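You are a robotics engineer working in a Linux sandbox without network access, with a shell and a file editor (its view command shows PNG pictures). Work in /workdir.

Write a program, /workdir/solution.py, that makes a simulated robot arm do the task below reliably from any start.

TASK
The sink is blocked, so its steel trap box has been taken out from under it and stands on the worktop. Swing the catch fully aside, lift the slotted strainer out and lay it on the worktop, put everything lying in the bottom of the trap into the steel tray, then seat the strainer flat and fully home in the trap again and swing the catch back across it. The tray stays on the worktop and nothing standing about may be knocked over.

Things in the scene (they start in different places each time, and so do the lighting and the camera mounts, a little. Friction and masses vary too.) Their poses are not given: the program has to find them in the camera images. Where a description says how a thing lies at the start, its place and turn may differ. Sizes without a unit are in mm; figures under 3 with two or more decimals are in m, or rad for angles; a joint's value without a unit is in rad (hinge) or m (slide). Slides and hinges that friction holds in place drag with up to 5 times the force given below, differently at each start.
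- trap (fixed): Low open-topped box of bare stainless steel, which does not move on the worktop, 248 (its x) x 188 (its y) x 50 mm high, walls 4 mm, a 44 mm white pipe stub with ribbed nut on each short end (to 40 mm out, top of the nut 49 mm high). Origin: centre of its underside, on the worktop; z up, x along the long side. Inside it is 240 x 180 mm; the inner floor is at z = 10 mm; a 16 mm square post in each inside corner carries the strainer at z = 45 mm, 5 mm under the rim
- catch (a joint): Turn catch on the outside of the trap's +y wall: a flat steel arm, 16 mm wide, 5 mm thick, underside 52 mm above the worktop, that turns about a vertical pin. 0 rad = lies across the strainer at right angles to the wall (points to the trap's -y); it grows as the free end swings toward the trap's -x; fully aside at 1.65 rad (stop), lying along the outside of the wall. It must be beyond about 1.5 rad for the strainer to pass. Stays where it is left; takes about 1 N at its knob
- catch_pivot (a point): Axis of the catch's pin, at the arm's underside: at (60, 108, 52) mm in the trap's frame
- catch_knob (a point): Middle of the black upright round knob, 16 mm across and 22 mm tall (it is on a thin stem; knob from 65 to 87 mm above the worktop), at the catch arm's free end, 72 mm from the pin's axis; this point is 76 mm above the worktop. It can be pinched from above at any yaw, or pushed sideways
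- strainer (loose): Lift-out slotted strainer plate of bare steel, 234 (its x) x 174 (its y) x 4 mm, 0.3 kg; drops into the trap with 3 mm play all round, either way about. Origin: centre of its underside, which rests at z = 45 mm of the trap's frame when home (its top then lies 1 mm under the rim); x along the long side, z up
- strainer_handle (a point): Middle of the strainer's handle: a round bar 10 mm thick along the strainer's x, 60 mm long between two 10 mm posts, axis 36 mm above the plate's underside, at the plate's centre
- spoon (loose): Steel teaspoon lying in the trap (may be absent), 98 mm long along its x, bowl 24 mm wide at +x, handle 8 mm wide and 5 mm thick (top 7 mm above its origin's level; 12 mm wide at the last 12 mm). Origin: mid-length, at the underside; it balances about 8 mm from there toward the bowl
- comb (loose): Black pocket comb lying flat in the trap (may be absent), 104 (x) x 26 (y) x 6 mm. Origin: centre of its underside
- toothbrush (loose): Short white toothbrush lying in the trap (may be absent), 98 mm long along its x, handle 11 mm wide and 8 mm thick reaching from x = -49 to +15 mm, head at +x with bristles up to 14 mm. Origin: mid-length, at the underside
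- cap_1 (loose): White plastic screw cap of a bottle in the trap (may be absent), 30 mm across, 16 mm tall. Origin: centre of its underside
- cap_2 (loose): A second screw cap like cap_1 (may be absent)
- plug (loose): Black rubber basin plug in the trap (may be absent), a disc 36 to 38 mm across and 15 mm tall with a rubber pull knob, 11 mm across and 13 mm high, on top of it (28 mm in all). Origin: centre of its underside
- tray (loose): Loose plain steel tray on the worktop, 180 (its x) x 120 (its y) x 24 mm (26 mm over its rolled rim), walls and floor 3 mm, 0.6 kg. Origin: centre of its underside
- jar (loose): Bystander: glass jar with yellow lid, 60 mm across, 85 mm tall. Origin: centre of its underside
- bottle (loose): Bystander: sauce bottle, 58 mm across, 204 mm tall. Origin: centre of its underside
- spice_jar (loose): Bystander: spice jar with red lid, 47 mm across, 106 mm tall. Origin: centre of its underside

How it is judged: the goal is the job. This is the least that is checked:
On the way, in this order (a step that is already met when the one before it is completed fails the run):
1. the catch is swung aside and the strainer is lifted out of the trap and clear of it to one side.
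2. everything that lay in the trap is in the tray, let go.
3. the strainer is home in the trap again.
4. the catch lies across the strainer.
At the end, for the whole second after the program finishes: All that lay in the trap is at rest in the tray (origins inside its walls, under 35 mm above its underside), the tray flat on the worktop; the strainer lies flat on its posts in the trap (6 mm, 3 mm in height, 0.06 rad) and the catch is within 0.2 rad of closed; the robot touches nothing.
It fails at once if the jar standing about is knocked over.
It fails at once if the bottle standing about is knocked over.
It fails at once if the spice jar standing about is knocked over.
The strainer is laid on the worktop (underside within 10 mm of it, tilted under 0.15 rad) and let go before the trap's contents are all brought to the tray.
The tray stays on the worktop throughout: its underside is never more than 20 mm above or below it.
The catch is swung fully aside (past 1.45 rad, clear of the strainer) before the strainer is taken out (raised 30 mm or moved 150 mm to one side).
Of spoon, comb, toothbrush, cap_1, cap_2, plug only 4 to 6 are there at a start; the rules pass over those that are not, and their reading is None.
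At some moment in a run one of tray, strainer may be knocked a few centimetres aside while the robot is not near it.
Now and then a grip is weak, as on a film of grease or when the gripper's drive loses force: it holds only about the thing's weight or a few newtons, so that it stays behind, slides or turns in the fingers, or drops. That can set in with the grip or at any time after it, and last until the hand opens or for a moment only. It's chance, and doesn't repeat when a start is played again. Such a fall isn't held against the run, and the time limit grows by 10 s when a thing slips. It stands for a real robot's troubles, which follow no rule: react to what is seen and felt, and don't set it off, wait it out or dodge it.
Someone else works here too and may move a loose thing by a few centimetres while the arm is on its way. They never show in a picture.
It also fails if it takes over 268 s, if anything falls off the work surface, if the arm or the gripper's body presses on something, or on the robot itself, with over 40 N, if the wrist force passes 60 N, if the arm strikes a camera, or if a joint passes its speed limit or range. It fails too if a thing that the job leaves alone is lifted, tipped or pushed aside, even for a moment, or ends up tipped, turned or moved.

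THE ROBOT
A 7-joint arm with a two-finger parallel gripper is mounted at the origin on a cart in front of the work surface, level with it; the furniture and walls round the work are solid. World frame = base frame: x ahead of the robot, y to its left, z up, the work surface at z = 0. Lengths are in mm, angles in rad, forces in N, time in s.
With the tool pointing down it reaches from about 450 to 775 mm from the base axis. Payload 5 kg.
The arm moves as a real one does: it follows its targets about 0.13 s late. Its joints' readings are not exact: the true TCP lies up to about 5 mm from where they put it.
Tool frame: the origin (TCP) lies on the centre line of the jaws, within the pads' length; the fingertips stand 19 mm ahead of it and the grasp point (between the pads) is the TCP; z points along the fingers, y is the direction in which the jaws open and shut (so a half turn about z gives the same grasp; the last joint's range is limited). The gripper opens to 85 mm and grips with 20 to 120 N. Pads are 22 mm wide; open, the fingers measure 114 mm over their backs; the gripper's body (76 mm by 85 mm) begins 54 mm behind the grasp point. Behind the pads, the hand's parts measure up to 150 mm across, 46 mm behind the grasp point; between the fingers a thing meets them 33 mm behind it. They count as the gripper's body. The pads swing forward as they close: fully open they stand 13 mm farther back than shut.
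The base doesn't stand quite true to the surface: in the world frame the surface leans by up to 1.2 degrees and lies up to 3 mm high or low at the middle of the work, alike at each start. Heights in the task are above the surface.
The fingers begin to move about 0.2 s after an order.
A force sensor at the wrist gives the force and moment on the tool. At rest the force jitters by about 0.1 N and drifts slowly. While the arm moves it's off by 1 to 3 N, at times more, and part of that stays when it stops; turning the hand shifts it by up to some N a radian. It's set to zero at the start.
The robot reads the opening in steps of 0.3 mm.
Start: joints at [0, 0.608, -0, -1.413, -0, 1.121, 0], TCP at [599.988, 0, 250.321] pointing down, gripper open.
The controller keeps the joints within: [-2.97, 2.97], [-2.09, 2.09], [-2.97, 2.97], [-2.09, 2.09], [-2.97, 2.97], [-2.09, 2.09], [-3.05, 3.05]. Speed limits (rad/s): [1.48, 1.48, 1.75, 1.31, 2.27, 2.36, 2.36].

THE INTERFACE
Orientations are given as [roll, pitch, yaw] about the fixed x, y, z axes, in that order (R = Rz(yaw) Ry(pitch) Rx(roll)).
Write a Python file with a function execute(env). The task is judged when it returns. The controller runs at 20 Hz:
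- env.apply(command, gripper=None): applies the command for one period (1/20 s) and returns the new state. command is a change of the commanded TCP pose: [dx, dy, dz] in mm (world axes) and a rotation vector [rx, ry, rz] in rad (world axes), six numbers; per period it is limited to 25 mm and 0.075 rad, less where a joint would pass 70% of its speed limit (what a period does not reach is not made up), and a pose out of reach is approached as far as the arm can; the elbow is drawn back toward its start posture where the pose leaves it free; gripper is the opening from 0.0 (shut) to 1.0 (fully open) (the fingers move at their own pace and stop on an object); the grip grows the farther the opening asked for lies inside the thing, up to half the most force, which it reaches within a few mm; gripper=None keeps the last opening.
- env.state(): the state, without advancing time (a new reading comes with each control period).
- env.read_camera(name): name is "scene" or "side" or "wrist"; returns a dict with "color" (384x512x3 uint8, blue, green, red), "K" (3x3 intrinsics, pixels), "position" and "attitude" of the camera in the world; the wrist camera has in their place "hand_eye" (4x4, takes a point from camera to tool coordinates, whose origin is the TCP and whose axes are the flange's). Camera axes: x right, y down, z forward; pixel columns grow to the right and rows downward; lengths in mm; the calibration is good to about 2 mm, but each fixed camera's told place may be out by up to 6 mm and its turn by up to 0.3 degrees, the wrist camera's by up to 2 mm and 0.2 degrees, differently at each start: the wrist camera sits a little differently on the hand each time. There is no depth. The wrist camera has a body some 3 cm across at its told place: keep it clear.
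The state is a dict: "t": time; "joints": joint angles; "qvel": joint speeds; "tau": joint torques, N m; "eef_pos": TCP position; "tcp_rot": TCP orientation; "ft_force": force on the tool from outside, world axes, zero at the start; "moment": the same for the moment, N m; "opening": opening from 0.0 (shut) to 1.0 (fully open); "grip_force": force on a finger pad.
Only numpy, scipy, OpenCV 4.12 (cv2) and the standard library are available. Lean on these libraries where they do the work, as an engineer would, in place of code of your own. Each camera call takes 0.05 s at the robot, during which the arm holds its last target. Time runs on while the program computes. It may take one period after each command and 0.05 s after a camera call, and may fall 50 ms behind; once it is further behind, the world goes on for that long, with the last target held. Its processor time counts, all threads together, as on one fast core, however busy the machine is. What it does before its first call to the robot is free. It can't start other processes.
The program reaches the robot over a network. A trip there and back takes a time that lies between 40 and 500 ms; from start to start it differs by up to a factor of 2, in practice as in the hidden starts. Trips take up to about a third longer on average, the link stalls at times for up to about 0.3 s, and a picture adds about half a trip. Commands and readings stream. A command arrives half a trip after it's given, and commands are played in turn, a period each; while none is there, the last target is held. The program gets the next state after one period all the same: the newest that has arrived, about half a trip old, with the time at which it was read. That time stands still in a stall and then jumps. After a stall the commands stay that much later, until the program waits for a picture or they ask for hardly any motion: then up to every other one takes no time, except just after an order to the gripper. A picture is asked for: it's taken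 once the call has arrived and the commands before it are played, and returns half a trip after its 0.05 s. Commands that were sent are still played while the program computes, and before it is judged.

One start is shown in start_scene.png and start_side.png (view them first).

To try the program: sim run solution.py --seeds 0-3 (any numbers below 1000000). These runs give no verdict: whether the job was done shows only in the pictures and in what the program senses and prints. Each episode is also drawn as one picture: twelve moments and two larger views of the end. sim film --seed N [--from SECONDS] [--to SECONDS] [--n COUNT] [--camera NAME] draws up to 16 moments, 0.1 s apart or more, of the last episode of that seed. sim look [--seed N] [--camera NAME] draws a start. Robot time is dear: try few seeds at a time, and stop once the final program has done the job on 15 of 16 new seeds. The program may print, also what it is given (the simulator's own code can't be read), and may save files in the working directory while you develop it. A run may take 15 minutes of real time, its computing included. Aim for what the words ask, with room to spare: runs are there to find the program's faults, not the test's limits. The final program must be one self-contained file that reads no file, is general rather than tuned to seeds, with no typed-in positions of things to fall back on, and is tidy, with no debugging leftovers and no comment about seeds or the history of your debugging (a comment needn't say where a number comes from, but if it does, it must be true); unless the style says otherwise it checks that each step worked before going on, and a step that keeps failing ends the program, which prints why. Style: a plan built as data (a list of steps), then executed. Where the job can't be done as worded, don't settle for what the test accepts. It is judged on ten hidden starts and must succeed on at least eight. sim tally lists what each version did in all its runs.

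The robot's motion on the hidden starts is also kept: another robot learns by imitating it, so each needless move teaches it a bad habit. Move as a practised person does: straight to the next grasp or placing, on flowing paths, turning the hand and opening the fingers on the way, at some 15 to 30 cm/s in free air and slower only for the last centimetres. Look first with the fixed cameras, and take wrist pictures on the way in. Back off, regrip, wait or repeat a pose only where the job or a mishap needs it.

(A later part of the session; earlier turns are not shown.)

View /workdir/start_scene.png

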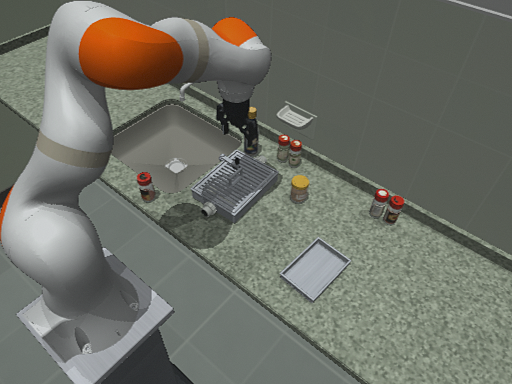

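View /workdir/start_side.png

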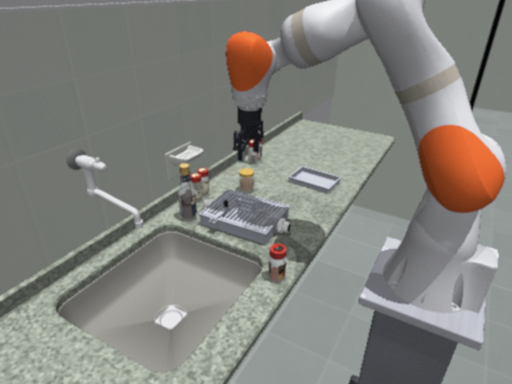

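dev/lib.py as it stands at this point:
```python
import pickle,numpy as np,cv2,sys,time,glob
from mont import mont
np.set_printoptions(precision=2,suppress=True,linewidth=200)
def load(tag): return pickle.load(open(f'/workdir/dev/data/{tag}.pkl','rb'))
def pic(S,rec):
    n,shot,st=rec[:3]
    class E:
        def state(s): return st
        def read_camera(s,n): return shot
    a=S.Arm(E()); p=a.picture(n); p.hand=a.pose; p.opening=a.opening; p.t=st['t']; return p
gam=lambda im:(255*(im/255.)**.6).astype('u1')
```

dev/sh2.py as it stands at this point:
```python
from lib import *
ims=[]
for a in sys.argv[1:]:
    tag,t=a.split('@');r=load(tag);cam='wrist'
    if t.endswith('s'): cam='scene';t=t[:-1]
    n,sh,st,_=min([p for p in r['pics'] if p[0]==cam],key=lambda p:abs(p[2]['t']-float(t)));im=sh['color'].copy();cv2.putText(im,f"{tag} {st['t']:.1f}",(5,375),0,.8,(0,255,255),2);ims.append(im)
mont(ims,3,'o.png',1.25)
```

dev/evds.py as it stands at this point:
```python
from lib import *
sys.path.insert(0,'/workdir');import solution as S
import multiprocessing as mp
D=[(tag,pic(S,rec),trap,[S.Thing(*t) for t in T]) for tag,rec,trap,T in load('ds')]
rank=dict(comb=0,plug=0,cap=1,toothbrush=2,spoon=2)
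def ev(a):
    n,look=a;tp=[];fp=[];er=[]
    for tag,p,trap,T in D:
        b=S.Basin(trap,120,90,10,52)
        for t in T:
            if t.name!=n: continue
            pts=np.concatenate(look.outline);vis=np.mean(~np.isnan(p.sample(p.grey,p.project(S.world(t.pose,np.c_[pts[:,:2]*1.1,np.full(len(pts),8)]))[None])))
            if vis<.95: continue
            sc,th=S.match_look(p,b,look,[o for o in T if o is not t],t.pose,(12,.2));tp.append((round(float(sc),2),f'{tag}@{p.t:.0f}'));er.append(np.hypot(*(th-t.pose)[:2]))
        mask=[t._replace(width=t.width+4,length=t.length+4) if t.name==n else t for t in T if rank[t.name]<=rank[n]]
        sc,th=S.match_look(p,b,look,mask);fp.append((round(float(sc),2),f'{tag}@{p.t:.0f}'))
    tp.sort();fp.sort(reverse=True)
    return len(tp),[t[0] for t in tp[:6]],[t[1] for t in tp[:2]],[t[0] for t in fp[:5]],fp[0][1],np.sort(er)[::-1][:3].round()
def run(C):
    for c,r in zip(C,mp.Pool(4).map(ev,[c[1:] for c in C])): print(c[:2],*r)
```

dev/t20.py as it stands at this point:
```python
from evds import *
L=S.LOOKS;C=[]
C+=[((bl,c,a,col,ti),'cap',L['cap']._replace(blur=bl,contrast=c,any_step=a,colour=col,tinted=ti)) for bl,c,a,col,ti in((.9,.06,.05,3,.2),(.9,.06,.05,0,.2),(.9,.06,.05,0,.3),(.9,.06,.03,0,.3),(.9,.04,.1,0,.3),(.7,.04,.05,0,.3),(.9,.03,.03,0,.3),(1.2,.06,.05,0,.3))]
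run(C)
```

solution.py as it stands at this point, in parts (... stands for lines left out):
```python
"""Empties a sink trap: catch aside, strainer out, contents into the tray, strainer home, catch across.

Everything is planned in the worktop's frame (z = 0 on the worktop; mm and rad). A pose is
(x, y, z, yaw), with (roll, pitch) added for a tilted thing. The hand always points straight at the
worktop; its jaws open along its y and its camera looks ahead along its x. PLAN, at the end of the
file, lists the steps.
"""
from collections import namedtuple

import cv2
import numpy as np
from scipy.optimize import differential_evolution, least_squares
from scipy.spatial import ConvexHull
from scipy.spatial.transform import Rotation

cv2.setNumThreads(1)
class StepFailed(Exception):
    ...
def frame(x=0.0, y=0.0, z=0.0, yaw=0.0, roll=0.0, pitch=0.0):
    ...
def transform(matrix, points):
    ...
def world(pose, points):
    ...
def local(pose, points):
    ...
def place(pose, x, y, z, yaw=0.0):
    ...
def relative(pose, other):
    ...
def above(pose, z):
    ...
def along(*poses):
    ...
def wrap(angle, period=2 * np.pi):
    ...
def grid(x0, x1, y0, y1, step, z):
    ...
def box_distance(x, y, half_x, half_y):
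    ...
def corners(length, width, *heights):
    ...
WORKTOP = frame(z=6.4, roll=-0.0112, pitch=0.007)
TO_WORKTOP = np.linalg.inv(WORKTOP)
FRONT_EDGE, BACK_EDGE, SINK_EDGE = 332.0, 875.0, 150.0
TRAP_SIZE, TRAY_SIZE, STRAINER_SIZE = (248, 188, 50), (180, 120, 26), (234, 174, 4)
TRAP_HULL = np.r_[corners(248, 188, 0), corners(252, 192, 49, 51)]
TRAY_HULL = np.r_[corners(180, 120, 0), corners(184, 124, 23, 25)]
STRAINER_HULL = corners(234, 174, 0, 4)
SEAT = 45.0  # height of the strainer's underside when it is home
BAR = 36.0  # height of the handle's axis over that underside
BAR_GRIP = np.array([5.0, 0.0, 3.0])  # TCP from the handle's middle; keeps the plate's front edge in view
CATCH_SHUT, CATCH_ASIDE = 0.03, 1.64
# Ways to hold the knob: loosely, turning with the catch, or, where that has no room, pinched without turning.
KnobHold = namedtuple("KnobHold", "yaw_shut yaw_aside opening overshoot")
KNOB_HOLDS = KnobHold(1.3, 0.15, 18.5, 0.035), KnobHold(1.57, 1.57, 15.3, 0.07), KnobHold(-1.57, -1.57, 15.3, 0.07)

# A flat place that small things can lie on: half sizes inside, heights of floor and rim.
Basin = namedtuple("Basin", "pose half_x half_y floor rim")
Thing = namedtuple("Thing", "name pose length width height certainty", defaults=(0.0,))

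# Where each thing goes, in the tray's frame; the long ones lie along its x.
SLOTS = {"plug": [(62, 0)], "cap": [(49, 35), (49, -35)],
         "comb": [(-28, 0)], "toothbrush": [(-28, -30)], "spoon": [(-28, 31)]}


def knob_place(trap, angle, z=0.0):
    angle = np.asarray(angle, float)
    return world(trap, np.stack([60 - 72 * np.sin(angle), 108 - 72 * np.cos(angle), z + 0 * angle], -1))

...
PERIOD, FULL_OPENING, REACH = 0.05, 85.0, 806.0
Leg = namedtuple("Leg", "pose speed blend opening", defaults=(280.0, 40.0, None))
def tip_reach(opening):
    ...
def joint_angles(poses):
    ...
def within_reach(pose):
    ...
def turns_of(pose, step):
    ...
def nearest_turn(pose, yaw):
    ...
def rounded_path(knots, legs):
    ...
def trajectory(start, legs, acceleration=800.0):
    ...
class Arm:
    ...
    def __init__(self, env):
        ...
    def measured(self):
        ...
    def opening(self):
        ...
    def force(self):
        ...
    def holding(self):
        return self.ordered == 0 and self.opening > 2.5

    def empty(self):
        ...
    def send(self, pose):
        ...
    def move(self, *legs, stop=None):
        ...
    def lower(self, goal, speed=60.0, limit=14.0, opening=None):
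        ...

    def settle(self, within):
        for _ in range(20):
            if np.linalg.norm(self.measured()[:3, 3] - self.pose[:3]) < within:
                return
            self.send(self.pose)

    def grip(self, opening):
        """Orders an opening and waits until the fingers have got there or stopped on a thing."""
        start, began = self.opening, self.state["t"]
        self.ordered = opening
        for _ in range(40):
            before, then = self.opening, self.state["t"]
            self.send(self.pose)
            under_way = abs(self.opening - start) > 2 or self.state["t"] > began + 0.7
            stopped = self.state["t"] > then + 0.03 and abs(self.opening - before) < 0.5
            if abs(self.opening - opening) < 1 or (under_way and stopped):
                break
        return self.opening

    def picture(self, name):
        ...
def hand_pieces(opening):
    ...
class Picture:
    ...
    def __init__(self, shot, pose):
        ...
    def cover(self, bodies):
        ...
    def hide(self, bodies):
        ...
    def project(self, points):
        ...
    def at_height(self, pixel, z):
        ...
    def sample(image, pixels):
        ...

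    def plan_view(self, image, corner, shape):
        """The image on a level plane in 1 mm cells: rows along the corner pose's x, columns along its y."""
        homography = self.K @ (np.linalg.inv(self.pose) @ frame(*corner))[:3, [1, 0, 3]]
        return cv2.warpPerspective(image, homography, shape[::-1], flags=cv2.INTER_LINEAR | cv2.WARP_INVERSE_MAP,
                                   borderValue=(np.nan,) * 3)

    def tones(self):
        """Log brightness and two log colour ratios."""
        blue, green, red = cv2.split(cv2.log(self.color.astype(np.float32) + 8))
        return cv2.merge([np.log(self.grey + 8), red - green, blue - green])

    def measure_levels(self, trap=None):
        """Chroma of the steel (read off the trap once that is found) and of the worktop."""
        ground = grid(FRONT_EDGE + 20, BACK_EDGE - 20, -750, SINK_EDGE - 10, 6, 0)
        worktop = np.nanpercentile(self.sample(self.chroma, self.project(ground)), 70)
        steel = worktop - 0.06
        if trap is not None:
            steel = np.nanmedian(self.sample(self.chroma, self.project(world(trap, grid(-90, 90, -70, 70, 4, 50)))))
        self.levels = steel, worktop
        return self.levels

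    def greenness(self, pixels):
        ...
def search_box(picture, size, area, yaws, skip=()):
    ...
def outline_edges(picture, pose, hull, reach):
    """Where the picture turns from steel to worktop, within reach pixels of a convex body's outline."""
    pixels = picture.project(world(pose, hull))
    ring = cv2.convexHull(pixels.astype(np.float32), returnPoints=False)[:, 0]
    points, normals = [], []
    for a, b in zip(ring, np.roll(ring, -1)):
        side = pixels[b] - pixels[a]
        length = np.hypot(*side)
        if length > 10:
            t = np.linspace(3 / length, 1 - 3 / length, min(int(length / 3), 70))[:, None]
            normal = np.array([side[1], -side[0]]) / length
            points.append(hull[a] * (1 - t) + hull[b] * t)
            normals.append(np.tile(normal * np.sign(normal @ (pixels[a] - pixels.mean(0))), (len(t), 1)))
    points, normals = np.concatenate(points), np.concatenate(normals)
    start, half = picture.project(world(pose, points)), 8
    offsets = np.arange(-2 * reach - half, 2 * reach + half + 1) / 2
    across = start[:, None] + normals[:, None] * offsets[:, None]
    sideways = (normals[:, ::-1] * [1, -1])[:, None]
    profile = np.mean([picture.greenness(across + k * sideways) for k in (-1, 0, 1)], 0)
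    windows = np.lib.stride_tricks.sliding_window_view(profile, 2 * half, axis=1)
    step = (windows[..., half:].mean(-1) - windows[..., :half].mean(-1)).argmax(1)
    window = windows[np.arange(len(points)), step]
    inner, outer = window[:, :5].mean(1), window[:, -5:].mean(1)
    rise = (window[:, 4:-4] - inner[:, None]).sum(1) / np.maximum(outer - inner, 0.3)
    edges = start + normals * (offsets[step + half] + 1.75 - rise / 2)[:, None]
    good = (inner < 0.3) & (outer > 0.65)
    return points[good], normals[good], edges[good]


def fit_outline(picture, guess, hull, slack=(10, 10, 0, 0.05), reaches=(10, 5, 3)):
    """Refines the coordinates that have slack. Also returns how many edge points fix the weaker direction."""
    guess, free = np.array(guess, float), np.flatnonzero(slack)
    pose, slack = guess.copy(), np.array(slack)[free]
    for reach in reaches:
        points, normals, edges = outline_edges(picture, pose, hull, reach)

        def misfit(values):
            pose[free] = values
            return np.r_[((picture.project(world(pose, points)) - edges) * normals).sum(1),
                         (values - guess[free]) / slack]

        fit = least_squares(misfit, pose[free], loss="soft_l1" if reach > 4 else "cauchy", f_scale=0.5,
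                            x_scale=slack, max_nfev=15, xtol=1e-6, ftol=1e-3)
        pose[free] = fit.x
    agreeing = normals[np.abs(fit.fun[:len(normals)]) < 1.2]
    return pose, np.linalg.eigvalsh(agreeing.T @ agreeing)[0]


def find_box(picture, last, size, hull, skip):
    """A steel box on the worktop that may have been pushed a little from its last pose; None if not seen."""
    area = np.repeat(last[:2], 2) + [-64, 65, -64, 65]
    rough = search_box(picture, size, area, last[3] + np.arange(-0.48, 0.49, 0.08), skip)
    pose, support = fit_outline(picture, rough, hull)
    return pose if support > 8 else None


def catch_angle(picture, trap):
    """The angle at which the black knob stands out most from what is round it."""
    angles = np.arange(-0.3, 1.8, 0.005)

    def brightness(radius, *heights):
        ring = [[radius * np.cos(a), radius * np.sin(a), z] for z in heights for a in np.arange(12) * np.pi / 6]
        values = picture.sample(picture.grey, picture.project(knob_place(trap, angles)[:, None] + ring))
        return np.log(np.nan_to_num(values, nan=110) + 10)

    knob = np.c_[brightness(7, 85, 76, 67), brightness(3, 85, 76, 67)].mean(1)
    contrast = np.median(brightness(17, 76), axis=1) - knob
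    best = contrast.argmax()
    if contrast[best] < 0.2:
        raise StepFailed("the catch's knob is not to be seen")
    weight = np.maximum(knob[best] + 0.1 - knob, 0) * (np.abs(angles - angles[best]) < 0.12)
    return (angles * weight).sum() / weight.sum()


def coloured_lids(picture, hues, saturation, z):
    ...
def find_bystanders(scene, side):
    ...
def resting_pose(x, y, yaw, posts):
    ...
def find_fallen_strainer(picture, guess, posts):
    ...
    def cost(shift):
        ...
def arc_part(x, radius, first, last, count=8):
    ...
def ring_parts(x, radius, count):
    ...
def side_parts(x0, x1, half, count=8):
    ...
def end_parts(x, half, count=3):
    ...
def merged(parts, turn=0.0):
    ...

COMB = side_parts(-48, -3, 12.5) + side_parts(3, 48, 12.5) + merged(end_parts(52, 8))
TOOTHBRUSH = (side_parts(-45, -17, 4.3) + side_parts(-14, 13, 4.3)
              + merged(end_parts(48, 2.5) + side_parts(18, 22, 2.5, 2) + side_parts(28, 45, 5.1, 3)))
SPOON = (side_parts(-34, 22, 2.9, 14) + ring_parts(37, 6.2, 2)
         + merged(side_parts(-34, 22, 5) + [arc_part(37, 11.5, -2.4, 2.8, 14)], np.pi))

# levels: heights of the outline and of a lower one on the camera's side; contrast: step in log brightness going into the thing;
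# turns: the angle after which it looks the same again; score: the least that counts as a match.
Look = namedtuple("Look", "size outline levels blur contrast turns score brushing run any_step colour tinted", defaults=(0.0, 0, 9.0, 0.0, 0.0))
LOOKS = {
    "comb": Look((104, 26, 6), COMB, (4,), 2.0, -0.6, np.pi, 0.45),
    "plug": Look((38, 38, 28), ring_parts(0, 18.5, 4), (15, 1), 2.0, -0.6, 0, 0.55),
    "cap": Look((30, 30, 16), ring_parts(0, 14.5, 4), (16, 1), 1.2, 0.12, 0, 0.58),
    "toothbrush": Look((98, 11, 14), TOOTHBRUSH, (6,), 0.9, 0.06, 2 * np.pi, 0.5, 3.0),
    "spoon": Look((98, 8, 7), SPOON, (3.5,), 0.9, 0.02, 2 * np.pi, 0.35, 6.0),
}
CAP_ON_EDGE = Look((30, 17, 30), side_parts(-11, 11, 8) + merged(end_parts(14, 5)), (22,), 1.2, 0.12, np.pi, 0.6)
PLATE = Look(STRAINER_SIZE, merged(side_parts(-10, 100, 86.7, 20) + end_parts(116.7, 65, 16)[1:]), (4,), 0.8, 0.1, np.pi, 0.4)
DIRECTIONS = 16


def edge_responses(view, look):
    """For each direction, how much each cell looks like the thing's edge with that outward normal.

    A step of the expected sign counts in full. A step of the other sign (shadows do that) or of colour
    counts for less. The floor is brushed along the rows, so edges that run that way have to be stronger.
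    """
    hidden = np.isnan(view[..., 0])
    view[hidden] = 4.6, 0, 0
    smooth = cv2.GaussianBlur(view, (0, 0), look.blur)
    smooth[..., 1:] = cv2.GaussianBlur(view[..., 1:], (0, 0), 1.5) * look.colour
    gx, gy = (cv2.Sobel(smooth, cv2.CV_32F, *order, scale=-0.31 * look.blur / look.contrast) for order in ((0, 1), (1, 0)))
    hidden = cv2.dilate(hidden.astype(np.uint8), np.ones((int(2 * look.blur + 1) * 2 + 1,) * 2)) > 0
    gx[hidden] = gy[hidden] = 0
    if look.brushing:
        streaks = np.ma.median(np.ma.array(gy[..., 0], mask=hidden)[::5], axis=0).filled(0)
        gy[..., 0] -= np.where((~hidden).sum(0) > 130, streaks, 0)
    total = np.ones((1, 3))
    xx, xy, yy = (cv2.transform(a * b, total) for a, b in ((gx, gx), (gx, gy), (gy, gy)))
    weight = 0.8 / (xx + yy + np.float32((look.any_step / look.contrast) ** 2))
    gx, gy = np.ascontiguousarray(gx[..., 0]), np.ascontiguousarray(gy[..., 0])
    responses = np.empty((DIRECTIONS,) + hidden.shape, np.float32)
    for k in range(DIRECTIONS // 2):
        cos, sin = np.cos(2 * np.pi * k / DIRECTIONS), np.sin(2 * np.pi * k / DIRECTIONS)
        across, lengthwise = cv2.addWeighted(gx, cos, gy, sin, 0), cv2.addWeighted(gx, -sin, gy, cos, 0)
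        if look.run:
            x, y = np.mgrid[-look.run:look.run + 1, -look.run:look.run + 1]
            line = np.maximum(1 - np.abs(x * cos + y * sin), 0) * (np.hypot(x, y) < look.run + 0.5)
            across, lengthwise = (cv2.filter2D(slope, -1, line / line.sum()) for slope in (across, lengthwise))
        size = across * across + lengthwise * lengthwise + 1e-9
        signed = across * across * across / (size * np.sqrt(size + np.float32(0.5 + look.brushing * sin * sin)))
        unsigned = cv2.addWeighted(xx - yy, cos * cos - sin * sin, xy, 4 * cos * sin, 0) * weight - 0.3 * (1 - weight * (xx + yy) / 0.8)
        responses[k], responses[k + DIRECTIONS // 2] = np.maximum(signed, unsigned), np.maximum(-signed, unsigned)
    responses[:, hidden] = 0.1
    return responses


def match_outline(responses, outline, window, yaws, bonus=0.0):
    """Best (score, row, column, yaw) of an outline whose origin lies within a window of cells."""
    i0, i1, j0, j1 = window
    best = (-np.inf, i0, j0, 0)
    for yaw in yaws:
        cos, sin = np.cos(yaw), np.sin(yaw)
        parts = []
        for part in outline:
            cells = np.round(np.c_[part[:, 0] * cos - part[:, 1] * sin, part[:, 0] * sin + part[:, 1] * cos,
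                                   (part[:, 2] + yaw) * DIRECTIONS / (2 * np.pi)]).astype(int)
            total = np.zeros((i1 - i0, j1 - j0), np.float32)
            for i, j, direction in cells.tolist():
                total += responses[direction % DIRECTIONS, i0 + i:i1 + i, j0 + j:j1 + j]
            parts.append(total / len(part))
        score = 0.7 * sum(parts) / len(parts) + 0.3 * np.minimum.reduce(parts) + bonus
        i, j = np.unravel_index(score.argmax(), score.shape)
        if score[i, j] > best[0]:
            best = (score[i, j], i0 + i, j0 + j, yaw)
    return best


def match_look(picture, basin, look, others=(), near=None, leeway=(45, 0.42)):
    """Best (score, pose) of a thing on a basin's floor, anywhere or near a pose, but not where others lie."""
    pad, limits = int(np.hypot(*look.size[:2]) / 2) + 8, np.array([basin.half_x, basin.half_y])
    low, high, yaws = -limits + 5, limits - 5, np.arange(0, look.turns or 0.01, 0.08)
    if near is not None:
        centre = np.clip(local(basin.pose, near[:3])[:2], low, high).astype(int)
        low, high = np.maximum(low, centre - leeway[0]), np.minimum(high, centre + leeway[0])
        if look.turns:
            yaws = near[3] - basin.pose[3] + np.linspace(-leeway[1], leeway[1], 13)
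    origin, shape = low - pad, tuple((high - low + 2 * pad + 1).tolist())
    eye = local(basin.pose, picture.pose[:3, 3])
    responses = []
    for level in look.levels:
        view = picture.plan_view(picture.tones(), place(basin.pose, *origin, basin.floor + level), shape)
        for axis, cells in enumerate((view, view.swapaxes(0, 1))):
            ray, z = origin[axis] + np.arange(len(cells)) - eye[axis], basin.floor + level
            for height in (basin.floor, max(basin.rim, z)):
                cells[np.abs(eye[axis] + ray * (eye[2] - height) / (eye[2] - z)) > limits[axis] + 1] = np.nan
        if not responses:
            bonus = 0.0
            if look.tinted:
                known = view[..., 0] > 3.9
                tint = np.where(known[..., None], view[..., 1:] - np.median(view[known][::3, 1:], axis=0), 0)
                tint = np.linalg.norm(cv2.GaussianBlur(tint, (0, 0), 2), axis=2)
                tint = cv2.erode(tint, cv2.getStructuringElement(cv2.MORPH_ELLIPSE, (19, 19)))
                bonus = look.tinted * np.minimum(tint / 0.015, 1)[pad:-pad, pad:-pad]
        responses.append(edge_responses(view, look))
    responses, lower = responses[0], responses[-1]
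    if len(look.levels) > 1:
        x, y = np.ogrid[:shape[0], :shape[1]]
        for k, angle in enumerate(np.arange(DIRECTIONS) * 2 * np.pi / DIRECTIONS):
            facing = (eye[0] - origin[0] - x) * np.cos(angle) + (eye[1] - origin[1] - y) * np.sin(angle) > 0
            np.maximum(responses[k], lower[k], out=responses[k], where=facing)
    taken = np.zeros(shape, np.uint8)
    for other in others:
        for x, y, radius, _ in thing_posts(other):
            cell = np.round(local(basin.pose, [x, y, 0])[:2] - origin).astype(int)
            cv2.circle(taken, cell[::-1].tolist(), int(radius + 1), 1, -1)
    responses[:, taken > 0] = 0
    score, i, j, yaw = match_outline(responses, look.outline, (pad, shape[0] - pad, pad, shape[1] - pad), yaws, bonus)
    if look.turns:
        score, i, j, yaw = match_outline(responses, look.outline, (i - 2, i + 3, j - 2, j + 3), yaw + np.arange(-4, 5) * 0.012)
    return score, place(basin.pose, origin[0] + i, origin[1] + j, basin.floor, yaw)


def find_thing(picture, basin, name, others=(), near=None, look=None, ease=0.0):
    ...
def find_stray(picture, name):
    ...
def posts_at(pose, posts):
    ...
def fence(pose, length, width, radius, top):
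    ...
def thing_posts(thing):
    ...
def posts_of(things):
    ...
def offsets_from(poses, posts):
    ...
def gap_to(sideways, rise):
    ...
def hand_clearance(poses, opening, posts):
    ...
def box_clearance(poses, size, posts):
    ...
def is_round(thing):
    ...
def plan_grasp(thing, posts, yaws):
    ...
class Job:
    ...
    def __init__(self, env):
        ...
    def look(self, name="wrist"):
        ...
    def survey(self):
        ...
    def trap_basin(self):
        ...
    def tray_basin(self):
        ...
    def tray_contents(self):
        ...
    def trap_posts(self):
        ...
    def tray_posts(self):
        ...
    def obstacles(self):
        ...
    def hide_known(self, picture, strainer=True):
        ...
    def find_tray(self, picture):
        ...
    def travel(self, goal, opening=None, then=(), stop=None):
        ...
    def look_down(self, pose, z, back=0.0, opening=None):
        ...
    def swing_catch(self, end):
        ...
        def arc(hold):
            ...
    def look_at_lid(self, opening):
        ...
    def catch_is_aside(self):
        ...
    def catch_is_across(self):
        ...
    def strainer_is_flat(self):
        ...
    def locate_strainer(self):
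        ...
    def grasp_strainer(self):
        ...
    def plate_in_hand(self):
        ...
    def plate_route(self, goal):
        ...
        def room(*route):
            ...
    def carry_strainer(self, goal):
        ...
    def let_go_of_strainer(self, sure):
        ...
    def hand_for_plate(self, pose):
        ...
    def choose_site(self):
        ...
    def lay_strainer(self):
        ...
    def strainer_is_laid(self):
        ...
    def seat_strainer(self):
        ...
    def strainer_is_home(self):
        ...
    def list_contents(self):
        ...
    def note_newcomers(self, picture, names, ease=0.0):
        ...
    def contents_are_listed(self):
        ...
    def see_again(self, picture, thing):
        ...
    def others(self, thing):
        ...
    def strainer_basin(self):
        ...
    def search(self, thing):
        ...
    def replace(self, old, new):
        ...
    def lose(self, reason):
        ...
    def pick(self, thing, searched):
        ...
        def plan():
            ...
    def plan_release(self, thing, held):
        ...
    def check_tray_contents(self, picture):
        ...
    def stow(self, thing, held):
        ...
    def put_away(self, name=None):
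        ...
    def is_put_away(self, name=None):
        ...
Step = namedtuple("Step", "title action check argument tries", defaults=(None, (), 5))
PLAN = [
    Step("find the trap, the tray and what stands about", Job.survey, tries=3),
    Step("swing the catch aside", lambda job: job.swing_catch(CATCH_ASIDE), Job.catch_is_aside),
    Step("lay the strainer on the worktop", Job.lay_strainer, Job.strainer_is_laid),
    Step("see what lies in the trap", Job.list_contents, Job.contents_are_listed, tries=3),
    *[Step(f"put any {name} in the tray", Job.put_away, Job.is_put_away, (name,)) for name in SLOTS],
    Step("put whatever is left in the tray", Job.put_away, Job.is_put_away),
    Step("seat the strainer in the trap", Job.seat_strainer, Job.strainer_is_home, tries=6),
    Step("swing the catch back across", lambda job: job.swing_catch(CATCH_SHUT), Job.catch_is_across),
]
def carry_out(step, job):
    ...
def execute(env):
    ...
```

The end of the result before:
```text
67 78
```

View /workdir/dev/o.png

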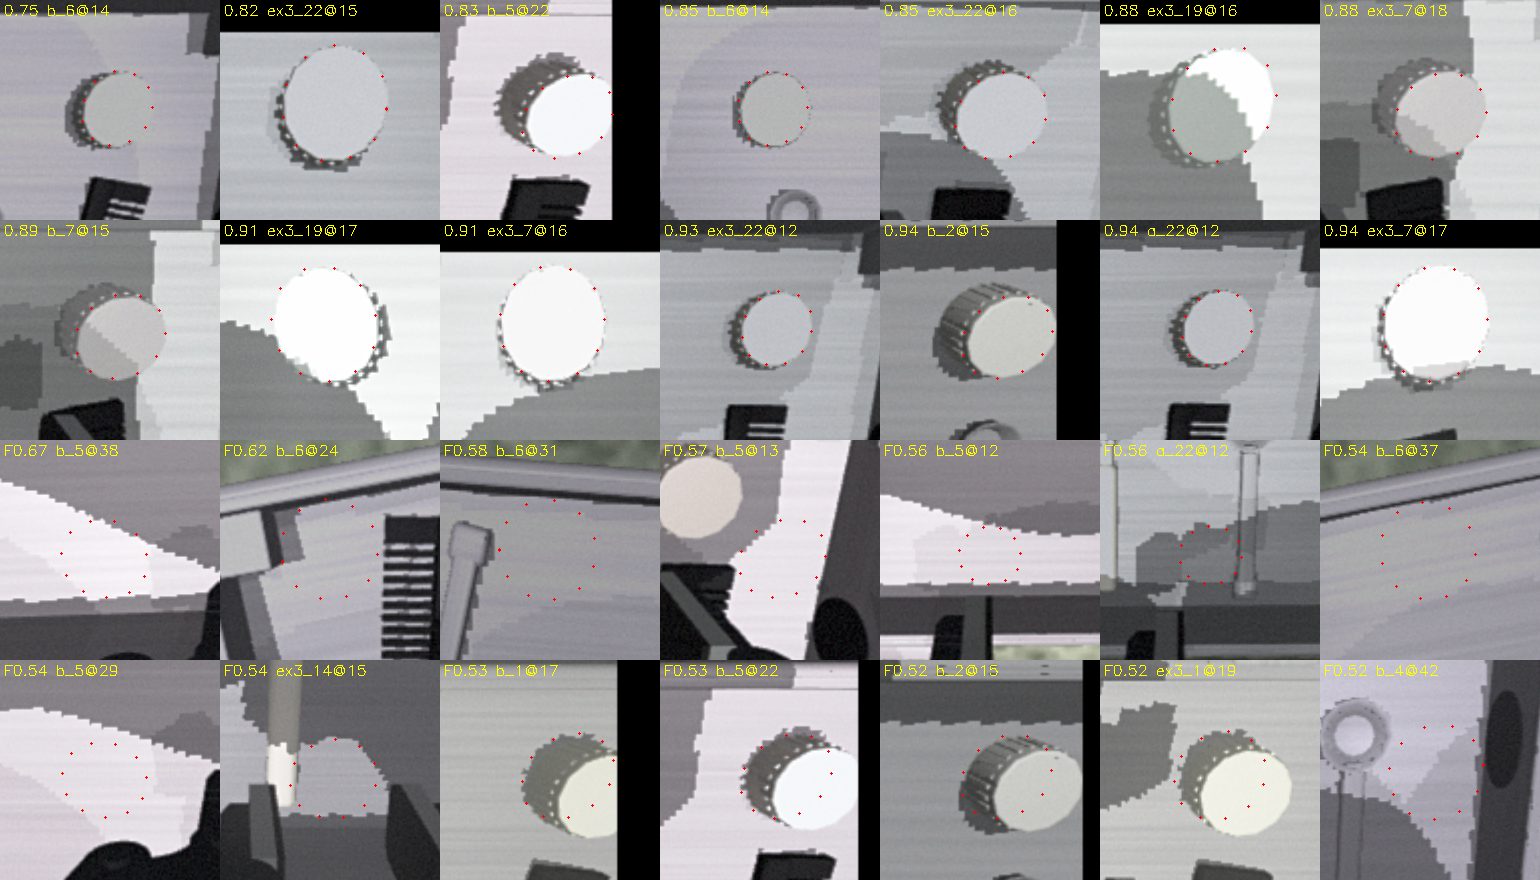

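```bash
cd /workdir/dev && python3 - <<'E'
from lib import *
L=[]
for tag in 'a_22 b_0 b_1 b_2 b_4 b_5 b_6 b_7 c_3 ex3_1 ex3_7 ex3_11 ex3_14'.split():
    r=load(tag);print(tag,[round(p[2]['t']) for p in r['pics'] if p[0]=='scene'],[round(p[2]['t']) for p in r['pics'] if p[0]=='side'])
E
ls -t ../pics | head -20; python3 sh2.py b_0@99s b_7@99s b_1@6s b_0@52s a_22@99s ex3_7@99s
```

View /workdir/dev/o.png

```text
a_22 [0, 7, 37] [0]
b_0 [0, 6, 21, 31] [0]
b_1 [0, 7, 11] [0]
b_2 [0, 6] [0]
b_4 [0, 7] [0]
b_5 [0, 6] [0]
b_6 [0, 7] [0]
b_7 [0, 6] [0]
c_3 [0, 6] [0]
ex3_1 [0, 7, 15] [0]
ex3_7 [0, 6, 15] [0]
ex3_11 [0, 7, 15] [0]
ex3_14 [0, 7, 14] [0]
part_5_3.png
film_46_3.png
part_4_3.png
part_3_3.png
part_2_1.png
part_1_0.png
part_0_3.png
film_45_7.png
film_45_6.png
film_45_5.png
film_45_4.png
film_45_3.png
film_45_2.png
film_45_1.png
film_45_0.png
film_37_22.png
film_37_7.png
film_35_22.png
film_35_19.png
film_35_14.png
```

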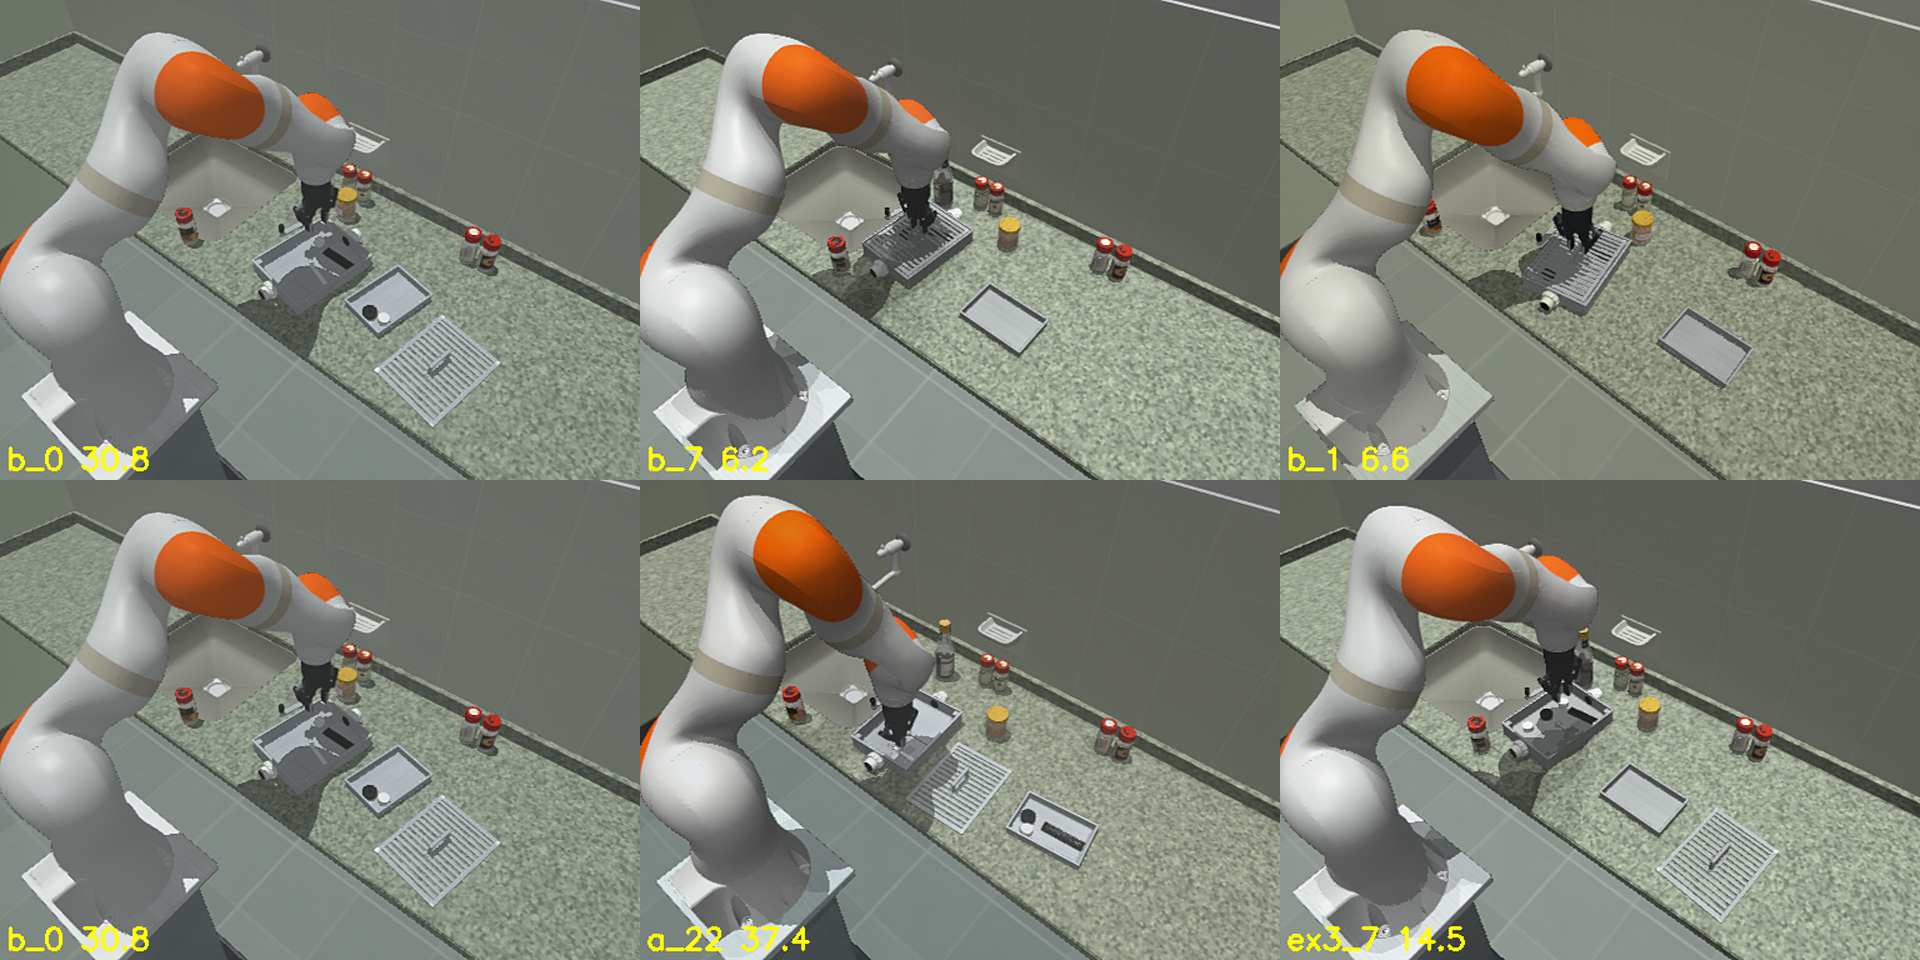

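```bash
cd /workdir && cp dev/sol_v9.py solution.py && cat > dev/patch1.py <<'E'
s=open('/workdir/solution.py').read()
def rep(a,b):
    global s
    assert s.count(a)==1,(s.count(a),a)
    s=s.replace(a,b)
def between(a,b,new):
    global s
    assert s.count(a)==1,a
    i=s.index(a);j=s.index(b,i);s=s[:i]+new+s[j:]

rep('''Thing = namedtuple("Thing", "name pose length width height certainty", defaults=(0.0,))
''','''Thing = namedtuple("Thing", "name pose length width height certainty", defaults=(0.0,))

# How far the fingers open from a firm grip to a light one, in which a thing that lands early slides.
EASING = {"plug": 3.0, "cap": 2.0, "comb": 1.5, "toothbrush": 1.5, "spoon": 1.6, "strainer": 1.3}
''')
rep('''        return self.ordered == 0 and self.opening > 2.5
''','''        return self.opening > 2.5 if self.ordered == 0 else self.state["grip_force"] > 2
''')
between('    def grip(self, opening):','            before, then =','''    def grip(self, opening, meanwhile=None):
        """Orders an opening and waits until the fingers have got there or stopped on a thing."""
        start, began = self.opening, self.state["t"]
        self.ordered = opening
        if meanwhile:
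            self.send(self.pose)
            meanwhile()
        for _ in range(40):
''')
between('    def tones(self):','    def measure_levels','')
rep('''    good = (inner < 0.3) & (outer > 0.65)
    return points[good], normals[good], edges[good]
''','''    good = (inner < 0.3) & (outer > 0.65)
    return points[good], normals[good], edges[good], np.sum(inner > 0.7)
''')
rep('''    """Where the picture turns from steel to worktop, within reach pixels of a convex body's outline."""''',
'''    """Where the picture turns from steel to worktop, within reach pixels of a convex body's outline.

    Returns points of the body, the outline's normals and the edges' pixels there, and the number of
    points at which there is worktop inside the outline.
    """''')
rep('''    """Refines the coordinates that have slack. Also returns how many edge points fix the weaker direction."""''',
'''    """Refines the coordinates that have slack.

    Also returns the fit's support: how many edge points fix the weaker direction, or 0 if much of the
    outline lies on bare worktop.
    """''')
rep("points, normals, edges = outline_edges","points, normals, edges, bare = outline_edges")
rep('''    return pose, np.linalg.eigvalsh(agreeing.T @ agreeing)[0]
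''','''    global STAT; STAT = len(agreeing), bare
    return pose, np.linalg.eigvalsh(agreeing.T @ agreeing)[0] * (bare < 0.2 * len(agreeing))
''')
between('def find_box(','def catch_angle','''def find_box(picture, last, size, hull, skip, anywhere=False):
    """A steel box on the worktop, near its last pose or else, if asked, anywhere; None if it is not seen."""
    searches = [(np.repeat(last[:2], 2) + [-64, 65, -64, 65], np.arange(-0.48, 0.49, 0.08))]
    searches += [((FRONT_EDGE, 800, -780, SINK_EDGE), np.arange(-1.56, 1.6, 0.12))] if anywhere else []
    for area, turns in searches:
        pose, support = fit_outline(picture, search_box(picture, size, area, last[3] + turns, skip), hull)
        if support > 8:
            return pose
    return None


''')
between('# levels: heights of the outline','DIRECTIONS = 16','''
class Look(NamedTuple):
    """How a thing shows in a picture."""

    size: tuple
    outline: list
    levels: tuple  # heights of the outline, and of a lower one that may show on the camera's side
    turns: float  # the angle after which it looks the same again; 0 if it is round
    score: float  # the least that counts as a match
    contrast: float  # the expected step in log brightness, going into the thing
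    blur: float = 0.9
    any_step: float = 9.0  # steps this large count for something whichever way they go, as shadows can reverse them
    brushing: float = 0.0  # distrust of edges that run along the brush marks of the floor
    run: int = 0  # faint edges are averaged over this many cells each way along their length
    tinted: float = 0.0  # what is added to the score where the colour differs from the floor's


LOOKS = {
    "comb": Look((104, 26, 6), COMB, (4,), np.pi, 0.45, -0.6, blur=2.0),
    "plug": Look((38, 38, 28), ring_parts(0, 18.5, 4), (15, 1), 0, 0.55, -0.6, blur=2.0),
    "cap": Look((30, 30, 16), ring_parts(0, 14.5, 4), (16, 1), 0, 0.68, 0.05, blur=0.8, any_step=0.04, tinted=0.25),
    "toothbrush": Look((98, 11, 14), TOOTHBRUSH, (6,), 2 * np.pi, 0.58, 0.06, any_step=0.2, brushing=3.0),
    "spoon": Look((98, 8, 7), SPOON, (3.5,), 2 * np.pi, 0.5, 0.012, any_step=0.25, brushing=6.0, run=3),
}
CAP_ON_EDGE = Look((30, 17, 30), side_parts(-11, 11, 8) + merged(end_parts(14, 5)), (22,), np.pi, 0.65, 0.12, blur=1.2)
PLATE = Look(STRAINER_SIZE, merged(side_parts(-10, 100, 86.7, 20) + end_parts(116.7, 65, 16)[1:]), (4,), np.pi, 0.6, 0.1)
''')
rep("from collections import namedtuple\n","from collections import namedtuple\nfrom typing import NamedTuple\n")
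between('def edge_responses(','def match_outline','''def edge_responses(view, look):
    """For each direction, how much each cell of a plan view looks like the thing's edge with that outward normal."""
    hidden = np.isnan(view)
    smooth = cv2.GaussianBlur(np.log(np.nan_to_num(view, nan=90) + 8), (0, 0), look.blur)
    gx, gy = (cv2.Sobel(smooth, cv2.CV_32F, *order, scale=-0.31 * look.blur / look.contrast)
              for order in ((0, 1), (1, 0)))
    hidden = cv2.dilate(hidden.astype(np.uint8), np.ones((int(2 * look.blur + 1) * 2 + 1,) * 2)) > 0
    gx[hidden] = gy[hidden] = 0
    if look.brushing:
        streaks = np.ma.median(np.ma.array(gy, mask=hidden)[::5], axis=0).filled(0)
        gy -= np.where((~hidden).sum(0) > 130, streaks, 0)
    total = gx * gx + gy * gy
    large = (look.any_step / look.contrast) ** 2
    responses = np.empty((DIRECTIONS,) + hidden.shape, np.float32)
    for k in range(DIRECTIONS // 2):
        cos, sin = math.cos(2 * np.pi * k / DIRECTIONS), math.sin(2 * np.pi * k / DIRECTIONS)
        across, lengthwise = gx * cos + gy * sin, gy * cos - gx * sin
        unsigned = (0.8 * (2 * across * across - total) - 0.3 * large) / (total + large)
        if look.run:
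            x, y = np.mgrid[-look.run:look.run + 1, -look.run:look.run + 1]
            line = np.maximum(1 - np.abs(x * cos + y * sin), 0) * (np.hypot(x, y) < look.run + 0.5)
            across, lengthwise = (cv2.filter2D(slope, -1, line / line.sum()) for slope in (across, lengthwise))
        size = across * across + lengthwise * lengthwise + 1e-9
        signed = across * across * across / (size * np.sqrt(size + 0.5 + look.brushing * sin * sin))
        responses[k], responses[k + DIRECTIONS // 2] = np.maximum(signed, unsigned), np.maximum(-signed, unsigned)
    responses[:, hidden] = 0.1
    return responses


def tinted_patches(view, known):
    """From 0 to 1, how clearly the 19 mm round each cell of a colour plan view differ in tint from the floor."""
    logs = np.log(view.astype(np.float32) + 8)
    tint = logs[..., ::2] - logs[..., 1:2]
    tint = np.where(known[..., None], tint - np.median(tint[known][::5], axis=0), 0) if known.any() else 0 * tint
    tint = np.linalg.norm(cv2.GaussianBlur(tint, (0, 0), 2), axis=2)
    return np.minimum(cv2.erode(tint, cv2.getStructuringElement(cv2.MORPH_ELLIPSE, (19, 19))) / 0.015, 1)


''')
rep('"""\nfrom collections','"""\nimport math\nfrom collections')
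rep('def match_outline(responses, outline, window, yaws):','def match_outline(responses, outline, window, yaws, bonus=0.0):')
rep('0.3 * np.minimum.reduce(parts)\n','0.3 * np.minimum.reduce(parts) + bonus\n')
rep('''    responses = []
    for level in look.levels:
        view = picture.plan_view(picture.tones(), place(basin.pose, *origin, basin.floor + level), shape)
        for axis, cells in enumerate((view, view.swapaxes(0, 1))):''','''    responses, bonus = [], 0.0
    for level in look.levels:
        corner = place(basin.pose, *origin, basin.floor + level)
        view = picture.plan_view(picture.grey, corner, shape)
        for axis, cells in enumerate((view, view.T)):''')
rep('''        responses.append(edge_responses(view, look))
''','''        if look.tinted and not responses:
            bonus = look.tinted * tinted_patches(picture.plan_view(picture.color, corner, shape), view > 42)
            bonus = bonus[pad:-pad, pad:-pad]
        responses.append(edge_responses(view, look))
''')
rep('''    score, i, j, yaw = match_outline(responses, look.outline, (pad, shape[0] - pad, pad, shape[1] - pad), yaws)
    if look.turns:
        score, i, j, yaw = match_outline(responses, look.outline, (i - 2, i + 3, j - 2, j + 3), yaw + np.arange(-4, 5) * 0.012)
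''','''    window = pad, shape[0] - pad, pad, shape[1] - pad
    score, i, j, yaw = match_outline(responses, look.outline, window, yaws, bonus)
    if look.turns:
        window = i - 2, i + 3, j - 2, j + 3
        score, i, j, yaw = match_outline(responses, look.outline, window, yaw + np.arange(-4, 5) * 0.012)
''')
open('/workdir/solution.py','w').write(s)
E
python3 dev/patch1.py && cd dev && cat > t20.py <<'E'
from evds import *
run([(n,n,l) for n,l in S.LOOKS.items()]+[('edge','none',S.CAP_ON_EDGE)][:0])
tag,p,trap,T=D[20]
for n,l in S.LOOKS.items():
    t=time.process_time();S.match_look(p,S.Basin(trap,120,90,10,52),l);print(n,round(time.process_time()-t,3))
print(sorted([round(float(S.match_look(p,S.Basin(trap,120,90,10,52),S.CAP_ON_EDGE,T)[0]),2) for tag,p,trap,T in D])[::-1][:20])
E
python3 t20.py; python3 -c "import numpy;print(numpy.__version__)"
```

```text
('comb', 'comb') 10 [0.69, 0.77, 0.82, 0.84, 0.86, 0.86] ['b_1@31', 'b_4@28'] [0.32, 0.3, 0.29, 0.29, 0.29] b_6@24 [4. 2. 2.]
('plug', 'plug') 39 [0.7, 0.72, 0.73, 0.75, 0.78, 0.78] ['ex3_7@16', 'ex3_7@17'] [0.39, 0.33, 0.3, 0.29, 0.29] ex3_19@14 [4. 4. 3.]
('cap', 'cap') 67 [0.75, 0.82, 0.83, 0.85, 0.85, 0.87] ['b_6@14', 'ex3_22@15'] [0.67, 0.61, 0.57, 0.56, 0.56] b_5@38 [3. 3. 3.]
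('toothbrush', 'toothbrush') 27 [0.19, 0.66, 0.67, 0.68, 0.69, 0.69] ['b_4@42', 'ex3_22@12'] [0.54, 0.53, 0.53, 0.51, 0.49] ex3_22@14 [14.  6.  4.]
('spoon', 'spoon') 35 [0.6, 0.68, 0.68, 0.7, 0.7, 0.71] ['ex3_11@15', 'c_3@14'] [0.45, 0.43, 0.39, 0.39, 0.39] ex3_22@14 [4. 4. 4.]
comb 0.047
plug 0.017
cap 0.018
toothbrush 0.083
spoon 0.117
[0.68, 0.61, 0.61, 0.58, 0.57, 0.57, 0.53, 0.53, 0.52, 0.52, 0.52, 0.52, 0.51, 0.51, 0.51, 0.51, 0.51, 0.5, 0.49, 0.49]
2.3.5
```

```bash
cd /workdir/dev && cat > t23.py <<'E'
from lib import *
sys.path.insert(0,'/workdir');import solution as S,re
def job(r):
    P={}
    for x in r['pics'][:3]: P[x[0]]=x
    class E:
        def state(s): return P['wrist'][2]
        def read_camera(s,n): return P[n][1]
    j=S.Job(E());j.survey();return j
rng=np.random.default_rng(0)
for tag in sys.argv[1:]:
    r=load(tag);j=job(r);tray=j.tray.copy();st=None;print('==',tag,tray)
    for rec in r['pics'][3:]:
        p=pic(S,rec);p.levels=j.levels[rec[0]]
        if rec[0]=='scene':
            p.pose[:2,3]-=j.scene_error;t0=time.process_time()
            a=S.find_box(p,tray,S.TRAY_SIZE,S.TRAY_HULL,[(j.trap,330,220)],True);s1=S.STAT;t1=time.process_time()
            a2=S.find_box(p,tray+[150,-150,0,1],S.TRAY_SIZE,S.TRAY_HULL,[(j.trap,330,220)],True);t2=time.process_time()
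            b=S.find_box(p,tray+[0,-100,0,1],S.STRAINER_SIZE,S.STRAINER_HULL,[(j.trap,330,220),(tray,184,124)],True)
            print(f'{p.t:.0f} scene',a,s1,a2,'strainer',b,S.STAT,round(t1-t0,2),round(t2-t1,2))
            if b is not None: st=b
            if a is not None: tray=a
        elif np.hypot(*(p.hand-tray)[:2])<100 and p.t>12:
            skip=[(j.trap,256,196)]
            a=S.find_box(p,tray,S.TRAY_SIZE,S.TRAY_HULL,skip);s1=S.STAT;bad=[]
            if a is not None:
                tray=a
                for k in range(12):
                    an=rng.uniform(0,6.3);d=rng.uniform(70,200)
                    f=S.find_box(p,a+[d*np.cos(an),d*np.sin(an),0,rng.uniform(-.8,.8)],S.TRAY_SIZE,S.TRAY_HULL,skip)
                    if f is not None and (np.hypot(*(f-a)[:2])>5 or abs(S.wrap(f[3]-a[3],np.pi))>.05): bad.append(((f-a).round(1).tolist(),S.STAT))
            print(f'{p.t:.0f} wrist',a,s1,bad)
E
python3 t23.py b_0 b_7 a_22 b_1 ex3_7 ex3_11 | sed 's/np.int64//g'
```

```text
== b_0 [ 573.06 -336.94    0.      2.9 ]
6 scene [ 573.05 -337.1     0.      2.9 ] (58, (0)) [ 573.04 -337.1     0.      2.91] strainer None (10, (5)) 0.02 0.05
18 wrist [ 575.53 -334.1     0.      2.91] (80, (0)) [([-83.3, -160.7, 0.0, 0.0], (97, (0))), ([-83.3, -160.7, 0.0, 0.0], (97, (0))), ([-83.3, -160.7, 0.0, 0.0], (97, (0)))]
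21 scene [ 573.02 -337.08    0.      2.9 ] (58, (0)) [ 573.   -337.08    0.      2.9 ] strainer [ 491.69 -524.39    0.      2.94] (89, (0)) 0.02 0.06
27 wrist [ 577.84 -334.12    0.      2.91] (142, (0)) []
31 scene [ 573.01 -337.05    0.      2.9 ] (58, (0)) [ 573.01 -337.09    0.      2.9 ] strainer [ 491.72 -524.41    0.      2.94] (89, (0)) 0.02 0.05
36 wrist [ 577.38 -335.44    0.      2.91] (132, (0)) []
42 wrist [ 577.15 -335.14    0.      2.91] (113, (0)) [([-48.6, -167.8, 0.0, 0.0], (75, (0))), ([-93.6, -159.4, 0.0, 0.0], (52, (0)))]
48 wrist None (1, (117)) []
49 wrist None (2, (123)) []
50 wrist None (3, (100)) []
52 wrist None (2, (124)) []
== b_7 [ 523.26 -309.93    0.      1.52]
6 scene [ 523.24 -310.04    0.      1.52] (59, (0)) [ 523.21 -310.01    0.      1.52] strainer None (32, (45)) 0.02 0.05
19 wrist [ 526.46 -311.6     0.      1.53] (94, (0)) []
25 wrist [ 528.08 -310.35    0.      1.53] (202, (0)) []
32 wrist None (7, (78)) []
33 wrist None (0, (141)) []
34 wrist None (8, (76)) []
35 wrist None (0, (141)) []
36 wrist None (4, (84)) []
37 wrist None (0, (140)) []
38 wrist None (7, (81)) []
40 wrist None (0, (139)) []
41 wrist None (8, (80)) []
42 wrist None (0, (140)) []
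== a_22 [ 516.85 -447.95    0.      1.69]
7 scene [ 516.94 -447.9     0.      1.69] (64, (0)) [ 516.95 -447.91    0.      1.69] strainer None (35, (50)) 0.02 0.05
17 wrist [ 521.64 -449.4     0.      1.69] (119, (0)) []
25 wrist [ 521.82 -447.86    0.      1.69] (221, (0)) []
32 wrist [ 521.54 -449.79    0.      1.69] (126, (0)) []
37 scene [ 516.88 -447.98    0.      1.69] (64, (0)) [ 516.9  -447.99    0.      1.69] strainer [ 484.96 -196.8     0.      3.2 ] (76, (0)) 0.02 0.05
43 wrist [ 521.88 -449.42    0.      1.69] (142, (0)) []
51 wrist [ 521.26 -449.51    0.      1.69] (149, (0)) []
== b_1 [ 555.23 -454.23    0.      1.56]
7 scene [ 555.11 -454.26    0.      1.56] (64, (0)) [ 555.12 -454.26    0.      1.56] strainer None (35, (51)) 0.02 0.05
11 scene None (25, (4)) None strainer None (19, (2)) 0.05 0.05
20 wrist [ 557.11 -458.09    0.      1.56] (93, (0)) []
27 wrist [ 559.06 -454.68    0.      1.56] (220, (0)) []
35 wrist [ 561.31 -457.79    0.      1.56] (130, (0)) []
42 wrist [ 561.35 -457.32    0.      1.56] (113, (0)) []
49 wrist [ 561.5  -457.78    0.      1.56] (115, (0)) [([-169.3, -151.8, 0.0, -0.3], (73, (0)))]
== ex3_7 [ 523.26 -309.93    0.      1.52]
6 scene [ 523.31 -309.92    0.      1.52] (58, (0)) [ 523.33 -309.94    0.      1.52] strainer None (31, (45)) 0.02 0.05
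15 scene [ 523.23 -309.94    0.      1.52] (59, (0)) [ 523.24 -309.94    0.      1.52] strainer [ 490.98 -537.41    0.      3.03] (89, (0)) 0.02 0.05
20 wrist [ 526.11 -311.11    0.      1.53] (140, (0)) []
== ex3_11 [ 493.82 -272.05    0.      1.38]
7 scene [ 493.91 -272.06    0.      1.38] (58, (0)) [ 493.89 -272.07    0.      1.38] strainer None (9, (46)) 0.02 0.05
15 scene [ 493.85 -272.13    0.      1.38] (58, (0)) [ 539.49 -491.06    0.      2.96] strainer [ 527.4  -506.56    0.      2.96] (86, (0)) 0.02 0.02
20 wrist [ 495.78 -273.59    0.      1.38] (180, (0)) []
```

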